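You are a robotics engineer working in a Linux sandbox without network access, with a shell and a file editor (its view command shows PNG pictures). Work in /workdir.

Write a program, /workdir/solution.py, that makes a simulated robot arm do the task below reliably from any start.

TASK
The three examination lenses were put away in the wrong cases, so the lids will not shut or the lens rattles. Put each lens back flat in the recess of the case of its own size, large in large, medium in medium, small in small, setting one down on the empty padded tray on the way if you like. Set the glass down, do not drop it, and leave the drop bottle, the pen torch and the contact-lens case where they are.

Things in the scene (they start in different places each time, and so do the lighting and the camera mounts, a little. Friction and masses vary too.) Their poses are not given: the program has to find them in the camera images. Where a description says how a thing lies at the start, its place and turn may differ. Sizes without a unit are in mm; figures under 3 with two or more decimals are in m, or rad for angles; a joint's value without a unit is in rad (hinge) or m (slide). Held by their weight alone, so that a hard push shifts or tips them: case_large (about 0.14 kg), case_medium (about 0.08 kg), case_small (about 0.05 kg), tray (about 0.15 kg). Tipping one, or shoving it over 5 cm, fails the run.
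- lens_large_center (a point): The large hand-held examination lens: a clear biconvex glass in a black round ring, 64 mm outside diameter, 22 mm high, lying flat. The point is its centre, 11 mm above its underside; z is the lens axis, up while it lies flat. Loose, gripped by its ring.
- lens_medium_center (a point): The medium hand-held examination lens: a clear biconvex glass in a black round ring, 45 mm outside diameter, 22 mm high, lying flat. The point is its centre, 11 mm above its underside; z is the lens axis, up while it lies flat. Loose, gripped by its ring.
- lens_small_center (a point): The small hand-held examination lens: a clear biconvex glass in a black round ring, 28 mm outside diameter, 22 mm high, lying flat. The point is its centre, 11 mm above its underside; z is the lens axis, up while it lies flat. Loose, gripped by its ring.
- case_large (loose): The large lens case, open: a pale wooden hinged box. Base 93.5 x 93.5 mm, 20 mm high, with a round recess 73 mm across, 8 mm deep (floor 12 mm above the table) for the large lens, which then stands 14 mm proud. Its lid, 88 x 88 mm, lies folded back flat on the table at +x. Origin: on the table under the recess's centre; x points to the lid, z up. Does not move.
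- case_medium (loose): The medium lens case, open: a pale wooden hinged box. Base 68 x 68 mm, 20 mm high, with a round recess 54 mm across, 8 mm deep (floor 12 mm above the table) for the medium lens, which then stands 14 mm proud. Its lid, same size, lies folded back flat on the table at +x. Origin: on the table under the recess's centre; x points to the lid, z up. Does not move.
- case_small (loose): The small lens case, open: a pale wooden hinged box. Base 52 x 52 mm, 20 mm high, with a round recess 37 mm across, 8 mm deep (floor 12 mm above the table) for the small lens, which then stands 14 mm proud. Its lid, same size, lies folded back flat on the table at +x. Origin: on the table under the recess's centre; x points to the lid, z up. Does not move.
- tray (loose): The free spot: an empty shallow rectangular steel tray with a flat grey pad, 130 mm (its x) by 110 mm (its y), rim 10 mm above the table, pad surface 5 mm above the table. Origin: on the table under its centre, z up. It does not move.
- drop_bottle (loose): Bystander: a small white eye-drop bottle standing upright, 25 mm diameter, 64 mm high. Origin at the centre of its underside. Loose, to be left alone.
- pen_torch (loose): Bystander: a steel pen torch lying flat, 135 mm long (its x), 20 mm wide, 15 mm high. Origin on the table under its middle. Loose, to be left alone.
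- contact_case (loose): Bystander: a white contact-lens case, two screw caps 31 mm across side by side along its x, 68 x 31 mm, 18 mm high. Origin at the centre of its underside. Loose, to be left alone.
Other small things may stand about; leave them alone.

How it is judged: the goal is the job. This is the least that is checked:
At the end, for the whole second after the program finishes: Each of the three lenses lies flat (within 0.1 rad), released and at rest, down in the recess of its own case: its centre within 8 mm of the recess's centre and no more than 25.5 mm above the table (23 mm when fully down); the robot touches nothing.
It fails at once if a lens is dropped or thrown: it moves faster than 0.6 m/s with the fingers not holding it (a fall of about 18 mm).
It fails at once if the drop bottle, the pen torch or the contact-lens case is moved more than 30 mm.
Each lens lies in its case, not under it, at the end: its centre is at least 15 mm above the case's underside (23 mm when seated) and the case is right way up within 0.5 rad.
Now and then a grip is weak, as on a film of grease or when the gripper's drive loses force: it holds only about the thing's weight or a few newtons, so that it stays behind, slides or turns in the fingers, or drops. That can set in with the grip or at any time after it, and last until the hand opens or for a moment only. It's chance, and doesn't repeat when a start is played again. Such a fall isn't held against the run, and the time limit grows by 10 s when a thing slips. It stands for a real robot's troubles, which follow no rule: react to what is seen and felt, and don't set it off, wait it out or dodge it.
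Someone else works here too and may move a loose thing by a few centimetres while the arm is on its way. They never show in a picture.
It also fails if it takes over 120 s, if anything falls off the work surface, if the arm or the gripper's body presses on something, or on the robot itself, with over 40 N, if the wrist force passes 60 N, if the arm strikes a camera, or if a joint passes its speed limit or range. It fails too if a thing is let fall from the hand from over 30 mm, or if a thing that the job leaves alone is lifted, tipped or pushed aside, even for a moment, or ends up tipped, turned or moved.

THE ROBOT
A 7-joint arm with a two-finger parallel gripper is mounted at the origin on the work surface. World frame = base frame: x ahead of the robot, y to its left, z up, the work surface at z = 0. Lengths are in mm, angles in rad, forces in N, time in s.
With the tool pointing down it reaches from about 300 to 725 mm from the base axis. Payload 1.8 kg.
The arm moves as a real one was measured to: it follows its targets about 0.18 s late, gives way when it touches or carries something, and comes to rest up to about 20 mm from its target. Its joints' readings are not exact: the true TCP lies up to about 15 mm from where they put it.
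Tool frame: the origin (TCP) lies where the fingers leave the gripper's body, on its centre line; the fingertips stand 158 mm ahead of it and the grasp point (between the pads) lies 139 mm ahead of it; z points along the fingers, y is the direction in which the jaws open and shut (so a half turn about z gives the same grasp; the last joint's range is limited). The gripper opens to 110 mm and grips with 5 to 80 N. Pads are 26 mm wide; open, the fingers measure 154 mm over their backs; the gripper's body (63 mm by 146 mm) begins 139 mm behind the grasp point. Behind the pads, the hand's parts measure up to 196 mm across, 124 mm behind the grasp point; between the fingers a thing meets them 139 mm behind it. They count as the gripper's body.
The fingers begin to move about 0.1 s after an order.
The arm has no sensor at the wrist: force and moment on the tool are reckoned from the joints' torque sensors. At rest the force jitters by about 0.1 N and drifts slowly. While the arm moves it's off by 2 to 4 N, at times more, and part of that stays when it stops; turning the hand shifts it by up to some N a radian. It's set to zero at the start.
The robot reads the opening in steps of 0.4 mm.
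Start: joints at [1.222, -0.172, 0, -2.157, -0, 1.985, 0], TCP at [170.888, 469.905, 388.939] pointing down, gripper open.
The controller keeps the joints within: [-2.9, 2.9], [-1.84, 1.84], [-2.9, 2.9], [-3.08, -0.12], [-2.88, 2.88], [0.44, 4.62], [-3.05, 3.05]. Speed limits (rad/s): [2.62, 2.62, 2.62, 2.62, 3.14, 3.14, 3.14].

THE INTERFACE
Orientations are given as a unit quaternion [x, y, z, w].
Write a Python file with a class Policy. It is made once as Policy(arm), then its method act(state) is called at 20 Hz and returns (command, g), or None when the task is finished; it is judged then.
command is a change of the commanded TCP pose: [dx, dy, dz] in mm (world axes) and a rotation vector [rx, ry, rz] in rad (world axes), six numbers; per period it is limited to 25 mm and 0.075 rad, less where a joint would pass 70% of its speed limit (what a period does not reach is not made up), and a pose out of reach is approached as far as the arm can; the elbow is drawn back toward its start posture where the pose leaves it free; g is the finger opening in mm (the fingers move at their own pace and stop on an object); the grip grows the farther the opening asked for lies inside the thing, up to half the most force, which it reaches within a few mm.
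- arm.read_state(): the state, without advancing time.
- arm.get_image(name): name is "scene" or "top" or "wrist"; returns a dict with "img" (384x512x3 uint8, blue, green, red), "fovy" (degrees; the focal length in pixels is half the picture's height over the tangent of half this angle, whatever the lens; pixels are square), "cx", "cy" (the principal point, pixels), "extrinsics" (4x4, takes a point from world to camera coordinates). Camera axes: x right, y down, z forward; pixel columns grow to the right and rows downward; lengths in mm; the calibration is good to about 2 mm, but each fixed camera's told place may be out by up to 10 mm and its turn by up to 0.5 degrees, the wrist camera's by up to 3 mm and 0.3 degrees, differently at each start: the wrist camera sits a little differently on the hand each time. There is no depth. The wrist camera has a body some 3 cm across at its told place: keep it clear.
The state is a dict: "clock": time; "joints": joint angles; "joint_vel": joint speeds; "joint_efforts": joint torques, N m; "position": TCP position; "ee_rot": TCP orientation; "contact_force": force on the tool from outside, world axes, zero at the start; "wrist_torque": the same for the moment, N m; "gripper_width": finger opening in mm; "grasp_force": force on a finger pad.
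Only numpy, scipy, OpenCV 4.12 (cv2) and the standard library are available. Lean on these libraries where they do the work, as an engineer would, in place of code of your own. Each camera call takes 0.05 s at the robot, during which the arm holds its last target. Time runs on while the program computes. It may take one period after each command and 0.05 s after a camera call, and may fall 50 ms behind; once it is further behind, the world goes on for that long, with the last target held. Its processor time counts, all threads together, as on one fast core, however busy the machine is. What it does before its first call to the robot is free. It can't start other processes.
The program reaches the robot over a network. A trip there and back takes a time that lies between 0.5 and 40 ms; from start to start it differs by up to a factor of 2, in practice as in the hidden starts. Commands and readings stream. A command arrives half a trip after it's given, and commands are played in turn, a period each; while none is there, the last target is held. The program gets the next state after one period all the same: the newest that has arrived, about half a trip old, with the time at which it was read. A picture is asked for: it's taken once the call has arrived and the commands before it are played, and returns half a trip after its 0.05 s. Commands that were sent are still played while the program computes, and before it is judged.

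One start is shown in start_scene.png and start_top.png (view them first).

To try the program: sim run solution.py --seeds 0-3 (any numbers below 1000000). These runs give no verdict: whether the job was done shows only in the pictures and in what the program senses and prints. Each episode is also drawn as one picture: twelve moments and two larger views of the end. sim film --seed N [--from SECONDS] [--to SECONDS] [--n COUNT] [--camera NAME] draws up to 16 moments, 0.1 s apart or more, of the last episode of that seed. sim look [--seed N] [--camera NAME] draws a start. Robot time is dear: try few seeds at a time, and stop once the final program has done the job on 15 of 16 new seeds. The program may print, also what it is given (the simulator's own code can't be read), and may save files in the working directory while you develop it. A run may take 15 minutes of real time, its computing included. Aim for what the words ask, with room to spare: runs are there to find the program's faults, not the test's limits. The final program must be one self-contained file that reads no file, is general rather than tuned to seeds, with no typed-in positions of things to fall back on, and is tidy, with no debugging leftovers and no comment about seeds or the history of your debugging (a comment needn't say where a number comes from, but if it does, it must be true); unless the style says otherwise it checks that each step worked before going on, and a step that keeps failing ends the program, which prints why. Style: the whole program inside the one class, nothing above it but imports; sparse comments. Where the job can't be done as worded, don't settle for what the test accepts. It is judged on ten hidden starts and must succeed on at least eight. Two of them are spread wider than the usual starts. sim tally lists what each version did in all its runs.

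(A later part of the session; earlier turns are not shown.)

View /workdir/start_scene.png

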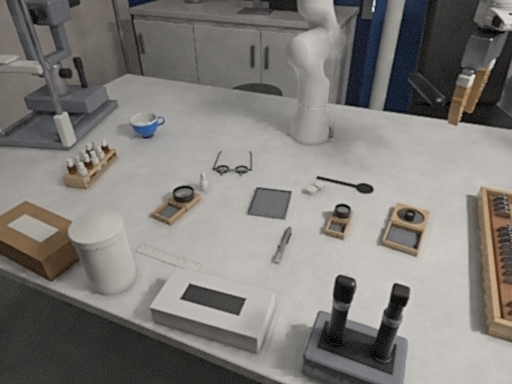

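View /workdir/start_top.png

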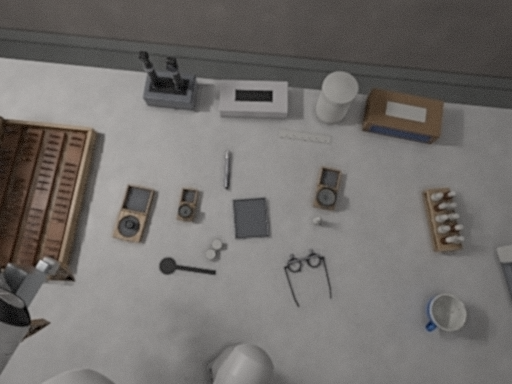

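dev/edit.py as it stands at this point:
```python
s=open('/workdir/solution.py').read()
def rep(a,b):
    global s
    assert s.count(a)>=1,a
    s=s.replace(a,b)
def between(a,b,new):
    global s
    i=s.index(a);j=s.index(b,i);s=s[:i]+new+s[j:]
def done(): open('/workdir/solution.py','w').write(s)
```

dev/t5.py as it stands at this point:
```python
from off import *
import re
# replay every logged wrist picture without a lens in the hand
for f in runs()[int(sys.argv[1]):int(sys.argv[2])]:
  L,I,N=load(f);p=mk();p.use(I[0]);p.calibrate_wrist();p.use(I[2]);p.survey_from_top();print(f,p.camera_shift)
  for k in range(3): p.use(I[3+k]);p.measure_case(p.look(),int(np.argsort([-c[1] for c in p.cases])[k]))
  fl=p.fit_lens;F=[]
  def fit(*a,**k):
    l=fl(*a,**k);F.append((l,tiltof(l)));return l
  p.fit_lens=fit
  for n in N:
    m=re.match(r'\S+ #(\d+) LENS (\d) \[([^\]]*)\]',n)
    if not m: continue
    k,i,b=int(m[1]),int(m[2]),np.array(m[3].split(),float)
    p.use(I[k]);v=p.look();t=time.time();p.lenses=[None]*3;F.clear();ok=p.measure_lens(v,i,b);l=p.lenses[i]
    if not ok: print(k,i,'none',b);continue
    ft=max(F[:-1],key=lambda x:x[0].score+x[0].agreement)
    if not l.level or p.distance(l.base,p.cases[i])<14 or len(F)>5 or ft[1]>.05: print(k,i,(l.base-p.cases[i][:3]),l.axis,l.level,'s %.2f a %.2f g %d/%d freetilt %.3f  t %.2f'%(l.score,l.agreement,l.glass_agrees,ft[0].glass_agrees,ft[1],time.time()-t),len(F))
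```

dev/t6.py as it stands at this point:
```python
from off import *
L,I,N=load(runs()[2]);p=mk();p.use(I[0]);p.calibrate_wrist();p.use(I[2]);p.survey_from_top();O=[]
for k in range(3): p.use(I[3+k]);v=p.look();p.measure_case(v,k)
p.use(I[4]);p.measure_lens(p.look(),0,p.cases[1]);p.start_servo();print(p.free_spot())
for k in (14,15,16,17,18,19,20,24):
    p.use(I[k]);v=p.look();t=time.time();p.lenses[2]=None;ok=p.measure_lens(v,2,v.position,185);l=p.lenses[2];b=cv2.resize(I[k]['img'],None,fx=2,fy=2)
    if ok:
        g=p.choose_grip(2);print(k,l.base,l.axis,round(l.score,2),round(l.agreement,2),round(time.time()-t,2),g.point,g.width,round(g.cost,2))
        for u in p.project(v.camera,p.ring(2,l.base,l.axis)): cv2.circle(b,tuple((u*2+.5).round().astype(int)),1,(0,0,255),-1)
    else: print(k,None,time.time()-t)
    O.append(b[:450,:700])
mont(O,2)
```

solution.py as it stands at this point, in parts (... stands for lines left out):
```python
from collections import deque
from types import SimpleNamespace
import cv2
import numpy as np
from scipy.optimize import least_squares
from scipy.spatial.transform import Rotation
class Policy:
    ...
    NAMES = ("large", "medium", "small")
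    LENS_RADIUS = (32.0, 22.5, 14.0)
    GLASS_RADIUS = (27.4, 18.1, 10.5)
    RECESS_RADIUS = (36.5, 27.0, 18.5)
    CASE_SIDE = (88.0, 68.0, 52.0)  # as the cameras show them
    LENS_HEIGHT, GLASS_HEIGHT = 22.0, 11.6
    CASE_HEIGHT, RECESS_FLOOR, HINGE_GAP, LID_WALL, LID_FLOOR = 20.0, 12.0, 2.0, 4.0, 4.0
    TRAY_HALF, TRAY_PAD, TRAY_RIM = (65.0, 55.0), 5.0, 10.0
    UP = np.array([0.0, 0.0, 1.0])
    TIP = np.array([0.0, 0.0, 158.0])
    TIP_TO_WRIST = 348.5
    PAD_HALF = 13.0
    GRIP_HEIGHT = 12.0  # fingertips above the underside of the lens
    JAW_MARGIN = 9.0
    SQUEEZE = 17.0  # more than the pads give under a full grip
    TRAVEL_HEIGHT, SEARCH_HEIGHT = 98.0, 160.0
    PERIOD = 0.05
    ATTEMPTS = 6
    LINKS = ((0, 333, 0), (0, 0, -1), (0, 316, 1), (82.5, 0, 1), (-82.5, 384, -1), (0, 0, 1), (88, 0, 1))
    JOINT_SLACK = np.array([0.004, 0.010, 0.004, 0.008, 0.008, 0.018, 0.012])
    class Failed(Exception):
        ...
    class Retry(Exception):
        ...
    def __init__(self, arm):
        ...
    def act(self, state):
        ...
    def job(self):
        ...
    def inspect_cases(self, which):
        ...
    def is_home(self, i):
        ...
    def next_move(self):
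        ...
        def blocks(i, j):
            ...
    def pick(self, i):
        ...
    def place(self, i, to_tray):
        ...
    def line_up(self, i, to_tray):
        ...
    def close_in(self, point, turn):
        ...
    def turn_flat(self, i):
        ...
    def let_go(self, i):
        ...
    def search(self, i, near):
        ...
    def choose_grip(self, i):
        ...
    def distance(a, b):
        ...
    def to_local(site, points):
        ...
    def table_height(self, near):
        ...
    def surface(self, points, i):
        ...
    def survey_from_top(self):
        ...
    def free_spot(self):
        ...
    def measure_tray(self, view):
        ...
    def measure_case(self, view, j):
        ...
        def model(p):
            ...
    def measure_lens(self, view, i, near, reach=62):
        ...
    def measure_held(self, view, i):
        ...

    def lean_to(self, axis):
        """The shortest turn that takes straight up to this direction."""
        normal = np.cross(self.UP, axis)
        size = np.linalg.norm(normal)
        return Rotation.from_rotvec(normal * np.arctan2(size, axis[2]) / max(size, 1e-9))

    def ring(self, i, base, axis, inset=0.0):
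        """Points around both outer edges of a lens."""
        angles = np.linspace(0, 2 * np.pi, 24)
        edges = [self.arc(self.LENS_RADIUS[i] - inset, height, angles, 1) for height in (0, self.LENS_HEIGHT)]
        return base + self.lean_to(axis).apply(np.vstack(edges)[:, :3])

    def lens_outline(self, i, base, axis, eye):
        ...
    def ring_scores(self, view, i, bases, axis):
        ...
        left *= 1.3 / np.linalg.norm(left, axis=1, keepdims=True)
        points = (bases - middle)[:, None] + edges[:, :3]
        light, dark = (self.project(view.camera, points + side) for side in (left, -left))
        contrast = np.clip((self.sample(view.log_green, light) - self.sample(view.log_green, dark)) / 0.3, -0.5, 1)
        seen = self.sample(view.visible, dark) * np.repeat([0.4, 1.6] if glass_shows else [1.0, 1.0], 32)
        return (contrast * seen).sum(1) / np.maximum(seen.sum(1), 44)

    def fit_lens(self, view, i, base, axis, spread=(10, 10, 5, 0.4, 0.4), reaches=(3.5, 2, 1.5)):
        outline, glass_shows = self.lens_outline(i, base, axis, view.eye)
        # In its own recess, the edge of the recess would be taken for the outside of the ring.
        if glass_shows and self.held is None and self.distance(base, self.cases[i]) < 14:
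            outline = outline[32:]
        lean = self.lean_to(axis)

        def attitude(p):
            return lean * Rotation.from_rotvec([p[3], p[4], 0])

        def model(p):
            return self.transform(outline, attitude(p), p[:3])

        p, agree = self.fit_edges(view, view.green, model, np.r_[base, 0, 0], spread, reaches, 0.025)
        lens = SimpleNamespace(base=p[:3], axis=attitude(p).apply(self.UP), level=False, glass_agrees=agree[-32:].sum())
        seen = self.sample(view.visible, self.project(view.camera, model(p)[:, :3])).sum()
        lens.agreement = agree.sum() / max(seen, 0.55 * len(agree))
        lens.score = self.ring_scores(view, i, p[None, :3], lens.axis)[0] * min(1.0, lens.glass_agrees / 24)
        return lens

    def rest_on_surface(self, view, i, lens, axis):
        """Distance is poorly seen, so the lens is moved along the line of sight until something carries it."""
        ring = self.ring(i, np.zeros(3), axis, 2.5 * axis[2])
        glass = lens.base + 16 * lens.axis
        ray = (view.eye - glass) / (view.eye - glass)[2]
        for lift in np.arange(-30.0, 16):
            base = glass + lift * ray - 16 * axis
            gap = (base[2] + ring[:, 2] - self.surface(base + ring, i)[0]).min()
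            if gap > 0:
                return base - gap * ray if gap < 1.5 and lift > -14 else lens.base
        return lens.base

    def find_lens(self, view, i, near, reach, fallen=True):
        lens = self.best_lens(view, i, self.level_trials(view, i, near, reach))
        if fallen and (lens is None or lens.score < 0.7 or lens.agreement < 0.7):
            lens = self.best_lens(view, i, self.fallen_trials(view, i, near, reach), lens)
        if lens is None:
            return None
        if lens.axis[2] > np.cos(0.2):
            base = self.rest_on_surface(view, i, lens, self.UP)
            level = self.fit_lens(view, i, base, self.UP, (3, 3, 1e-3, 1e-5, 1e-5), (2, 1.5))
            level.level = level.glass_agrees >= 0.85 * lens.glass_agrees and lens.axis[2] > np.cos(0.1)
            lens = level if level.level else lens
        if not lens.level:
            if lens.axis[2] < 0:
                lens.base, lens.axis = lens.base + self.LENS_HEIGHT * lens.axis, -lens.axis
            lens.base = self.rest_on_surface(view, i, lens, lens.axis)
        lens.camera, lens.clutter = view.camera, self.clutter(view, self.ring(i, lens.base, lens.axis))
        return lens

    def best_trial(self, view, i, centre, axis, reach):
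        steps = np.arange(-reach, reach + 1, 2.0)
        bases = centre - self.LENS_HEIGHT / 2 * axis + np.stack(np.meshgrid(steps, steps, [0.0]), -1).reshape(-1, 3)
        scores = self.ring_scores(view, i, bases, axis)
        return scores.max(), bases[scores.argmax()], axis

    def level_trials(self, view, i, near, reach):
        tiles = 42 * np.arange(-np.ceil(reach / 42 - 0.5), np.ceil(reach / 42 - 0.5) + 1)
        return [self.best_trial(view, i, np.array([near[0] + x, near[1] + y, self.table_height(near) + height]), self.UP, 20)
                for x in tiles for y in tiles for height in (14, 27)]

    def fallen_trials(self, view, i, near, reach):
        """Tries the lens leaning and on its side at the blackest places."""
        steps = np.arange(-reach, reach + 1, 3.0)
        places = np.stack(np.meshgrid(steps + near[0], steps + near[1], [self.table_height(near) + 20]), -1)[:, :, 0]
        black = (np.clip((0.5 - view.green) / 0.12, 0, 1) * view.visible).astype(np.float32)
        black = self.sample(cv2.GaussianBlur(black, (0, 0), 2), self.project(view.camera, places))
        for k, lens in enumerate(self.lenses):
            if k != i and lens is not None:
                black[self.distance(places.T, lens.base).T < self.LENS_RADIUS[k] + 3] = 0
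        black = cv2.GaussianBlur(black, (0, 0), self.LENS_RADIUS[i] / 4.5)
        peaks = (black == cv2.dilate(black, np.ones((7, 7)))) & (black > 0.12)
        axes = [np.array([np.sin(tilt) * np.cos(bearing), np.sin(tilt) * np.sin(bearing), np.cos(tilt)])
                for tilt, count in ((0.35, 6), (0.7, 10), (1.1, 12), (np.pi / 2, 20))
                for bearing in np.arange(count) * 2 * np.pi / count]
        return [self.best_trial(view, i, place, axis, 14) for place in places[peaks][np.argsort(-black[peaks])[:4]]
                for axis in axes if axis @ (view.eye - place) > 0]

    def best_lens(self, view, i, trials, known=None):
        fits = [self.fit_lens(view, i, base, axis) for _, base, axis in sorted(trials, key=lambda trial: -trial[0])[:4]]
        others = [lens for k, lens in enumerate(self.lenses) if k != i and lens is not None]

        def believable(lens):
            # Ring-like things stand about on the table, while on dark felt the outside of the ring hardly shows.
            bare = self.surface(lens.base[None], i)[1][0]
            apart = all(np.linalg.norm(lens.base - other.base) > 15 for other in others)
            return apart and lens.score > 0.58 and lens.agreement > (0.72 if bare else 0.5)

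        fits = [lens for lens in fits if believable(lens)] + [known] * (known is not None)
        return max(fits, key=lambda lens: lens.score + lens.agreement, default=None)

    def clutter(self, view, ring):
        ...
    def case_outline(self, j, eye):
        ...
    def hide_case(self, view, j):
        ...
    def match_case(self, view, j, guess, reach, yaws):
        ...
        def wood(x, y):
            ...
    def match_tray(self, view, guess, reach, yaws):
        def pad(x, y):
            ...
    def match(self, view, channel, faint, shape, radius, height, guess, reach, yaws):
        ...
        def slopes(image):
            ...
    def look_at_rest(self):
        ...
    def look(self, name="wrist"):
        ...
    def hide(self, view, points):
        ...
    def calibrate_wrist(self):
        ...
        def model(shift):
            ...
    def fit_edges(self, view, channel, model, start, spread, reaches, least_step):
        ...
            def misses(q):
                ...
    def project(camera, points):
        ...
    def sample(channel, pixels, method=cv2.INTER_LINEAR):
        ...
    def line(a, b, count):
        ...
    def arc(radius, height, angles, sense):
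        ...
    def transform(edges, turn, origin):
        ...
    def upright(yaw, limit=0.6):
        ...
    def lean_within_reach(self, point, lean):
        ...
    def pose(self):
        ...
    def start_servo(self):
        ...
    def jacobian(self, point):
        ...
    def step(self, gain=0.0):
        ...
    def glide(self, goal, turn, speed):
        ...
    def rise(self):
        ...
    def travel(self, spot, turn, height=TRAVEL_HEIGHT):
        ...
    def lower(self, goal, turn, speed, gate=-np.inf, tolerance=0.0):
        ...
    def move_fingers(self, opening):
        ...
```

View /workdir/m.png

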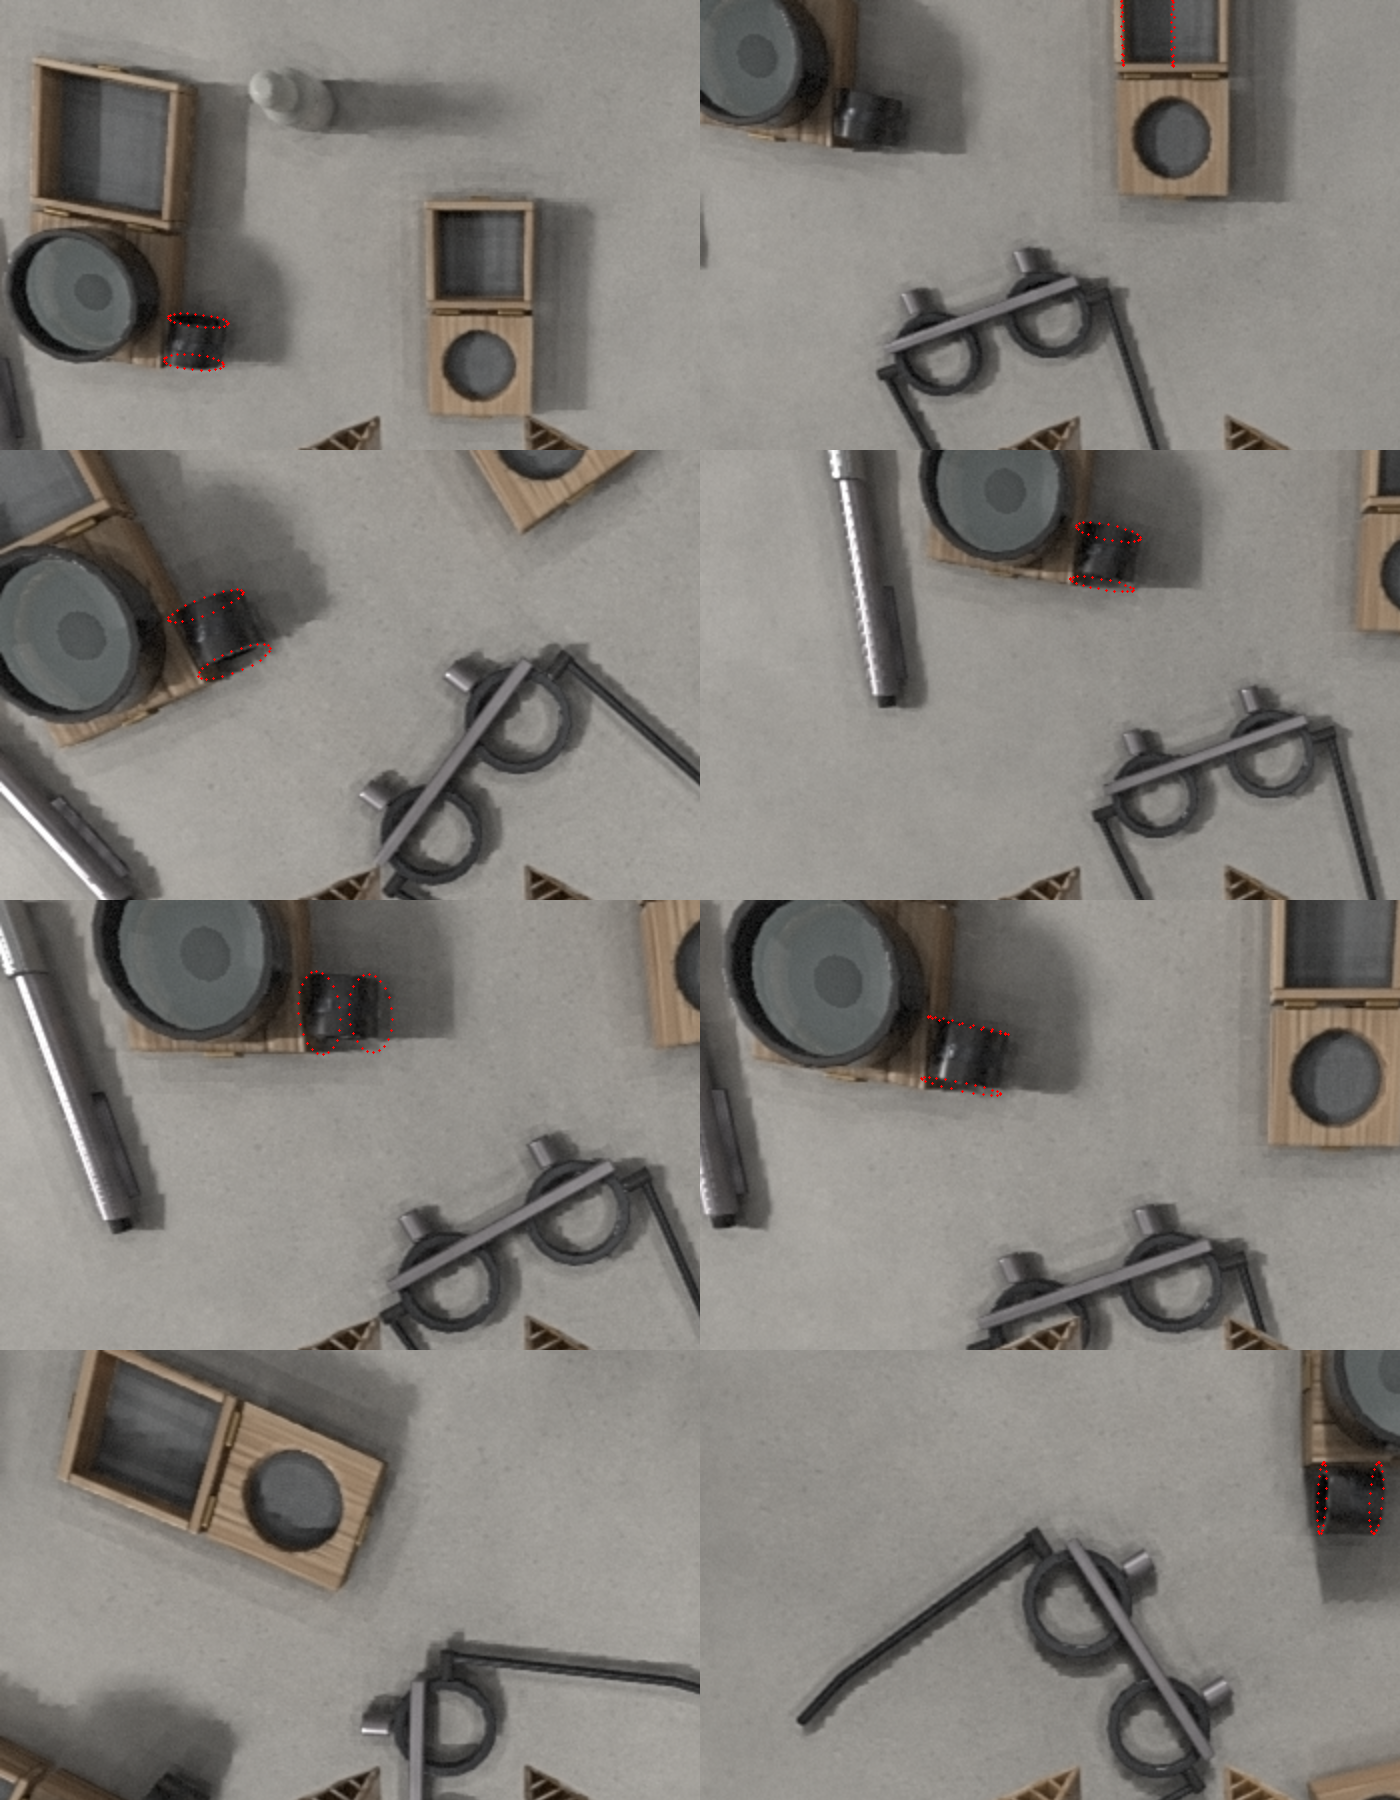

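```bash
cd /workdir; cat > dev/ed7.py <<'E'
from edit import *
between("    def fit_lens(","    def best_trial(",'''    def fit_lens(self, view, i, base, axis, spread=(10, 10, 5, 0.4, 0.4), reaches=(3.5, 2, 1.5)):
        """Fits position and attitude; the spread is how far each may stray (x, y, z, sideways swing, nod)."""
        outline, glass_shows = self.lens_outline(i, base, axis, view.eye)
        # Down in a recess, the edge of the recess would be taken for the outside of the ring.
        if glass_shows and self.held is None and any(
                self.distance(base, self.cases[j]) < self.RECESS_RADIUS[j] - self.LENS_RADIUS[i] + 10 for j in range(i + 1)):
            outline = outline[32:]
        lean = self.lean_to(axis)
        hinge = np.cross(self.UP, axis) if axis[2] < 0.99 else np.array([0, 1.0, 0])
        hinges = np.array([np.cross(hinge, axis), hinge]) / np.linalg.norm(hinge)

        def attitude(p):
            return Rotation.from_rotvec(p[3:] @ hinges) * lean

        def model(p):
            return self.transform(outline, attitude(p), p[:3])

        p, agree = self.fit_edges(view, view.green, model, np.r_[base, 0, 0], spread, reaches, 0.025)
        lens = SimpleNamespace(base=p[:3], axis=attitude(p).apply(self.UP), level=False,
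                               glass_shows=glass_shows, glass_agrees=agree[-32:].sum())
        seen = self.sample(view.visible, self.project(view.camera, model(p)[:, :3])).sum()
        lens.agreement = agree.sum() / max(seen, 0.55 * len(agree))
        lens.score = self.ring_scores(view, i, p[None, :3], lens.axis)[0]
        lens.score *= min(1.0, lens.glass_agrees / 24) if glass_shows else 0.85
        return lens

    def rest_on_surface(self, view, i, base, axis, new_axis):
        """Distance is poorly seen, so the lens is moved along the line of sight until something carries it."""
        ring = self.ring(i, -16 * new_axis, new_axis)
        inward = ring.mean(0)[:2] - ring[:, :2]
        ring[:, :2] += 2.5 * inward / np.maximum(np.linalg.norm(inward, axis=1, keepdims=True), 2.5)
        glass = base + 16 * axis
        ray = (view.eye - glass) / (view.eye - glass)[2]
        for lift in np.arange(-20.0, 22):
            points = glass + lift * ray + ring
            gap = (points[:, 2] - self.surface(points, i)[0]).min()
            if gap > 0:
                return glass + (lift - gap * (gap < 1.5)) * ray - 16 * new_axis
        return base

    def find_lens(self, view, i, near, reach, fallen=True):
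        lens = self.best_lens(view, i, self.level_trials(view, i, near, reach))
        if fallen and (lens is None or lens.score < 0.66 or lens.agreement < 0.7):
            lens = self.best_lens(view, i, self.fallen_trials(view, i, near, reach), lens)
        if lens is None:
            return None
        if lens.axis[2] > 0.85:
            base = self.rest_on_surface(view, i, lens.base, lens.axis, self.UP)
            level = self.fit_lens(view, i, base, self.UP, (3, 3, 1e-3, 1e-5, 1e-5), (2, 1.5))
            level.level = level.glass_agrees >= lens.glass_agrees - (5 if lens.axis[2] > np.cos(0.07) else 1)
            lens = level if level.level else lens
        if not lens.level:
            lens.base = self.rest_on_surface(view, i, lens.base, lens.axis, lens.axis)
        lens.camera, lens.clutter = view.camera, self.clutter(view, self.ring(i, lens.base, lens.axis))
        return lens

''')
rep('''        axes = [np.array([np.sin(tilt)''','''        axes = [np.array([np.sin(tilt)''')
rep("((0.35, 6), (0.7, 10), (1.1, 12), (np.pi / 2, 20))","((0.35, 6), (0.7, 10), (np.pi / 2, 24))")
rep("self.table_height(near) + 20]), -1)[:, :, 0]","self.table_height(near) + 17]), -1)[:, :, 0]")
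rep('''        fits = [self.fit_lens(view, i, base, axis) for _, base, axis in sorted(trials, key=lambda trial: -trial[0])[:4]]
''','''        fits = []
        for _, base, axis in sorted(trials, key=lambda trial: -trial[0])[:4]:
            if abs(axis[2]) < 0.1:
                base = self.rest_on_surface(view, i, base, axis, axis)
                fits.append(self.fit_lens(view, i, base, axis, (10, 10, 1e-3, 0.3, 1e-5)))
            else:
                fits.append(self.fit_lens(view, i, base, axis))
''')
rep('''            return apart and lens.score > 0.58 and lens.agreement > (0.72 if bare else 0.5)''',
'''            telling = lens.glass_shows or abs(lens.axis[2]) < 0.1
            return (apart and telling and np.hypot(*lens.base[:2]) < 780
                    and lens.score > 0.58 and lens.agreement > (0.7 if bare else 0.5))''')
rep('''        return [self.best_trial(view, i, place, axis, 14) for place in places[peaks][np.argsort(-black[peaks])[:4]]
                for axis in axes if axis @ (view.eye - place) > 0]''','''        return [self.best_trial(view, i, place, axis, 14) for place in places[peaks][np.argsort(-black[peaks])[:4]]
                for axis in axes if axis @ (view.eye - place) > 0
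                and (axis[2] < 0.1 or self.lens_outline(i, place, axis, view.eye)[1])]''')
rep("def ring(self, i, base, axis, inset=0.0):","def ring(self, i, base, axis):")
rep("self.LENS_RADIUS[i] - inset, height","self.LENS_RADIUS[i], height")
done()
E
python3 dev/ed7.py; python3 dev/t5.py 0 7 | grep -v 'True s' | grep -v none; python3 dev/t6.py
```

View /workdir/m.png

```text
/workdir/data/run_1799215869_540877.pkl [ 1.66 -0.14 -2.08]
/workdir/data/run_1799216122_541143.pkl [1.97 0.03 1.34]
/workdir/data/run_1799216122_602559.pkl [ 1.66 -0.14 -2.08]
/workdir/data/run_1799216459_107821.pkl [ 1.78  1.09 -3.8 ]
/workdir/data/run_1799216459_332860.pkl [3.62 0.67 0.65]
/workdir/data/run_1799216459_472014.pkl [ 1.13 -0.84 -1.22]
/workdir/data/run_1799216459_899509.pkl [1.97 0.03 1.34]
[ 523.92 -441.29]
14 [ 431.91 -133.65   18.06] [ 0.99 -0.16 -0.  ] 0.69 0.91 0.81 [ 442.78 -135.36   25.06] 22.0 0.3
15 [ 477.96 -256.12   21.05] [-0.01 -1.   -0.  ] 0.68 0.73 0.94 [ 477.88 -267.12   28.05] 22.0 0.3
16 [ 454.08 -132.17   18.11] [-0.98  0.22 -0.  ] 0.61 0.75 0.99 [ 443.34 -129.8    25.11] 22.0 0.3
17 None 0.9992976188659668
18 None 1.0010325908660889
19 [ 443.41 -119.     18.03] [-0.21 -0.98 -0.  ] 0.65 0.72 0.98 [ 441.11 -129.76   13.03] 28.0 0.31
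20 None 0.9483718872070312
24 None 0.8845162391662598
```

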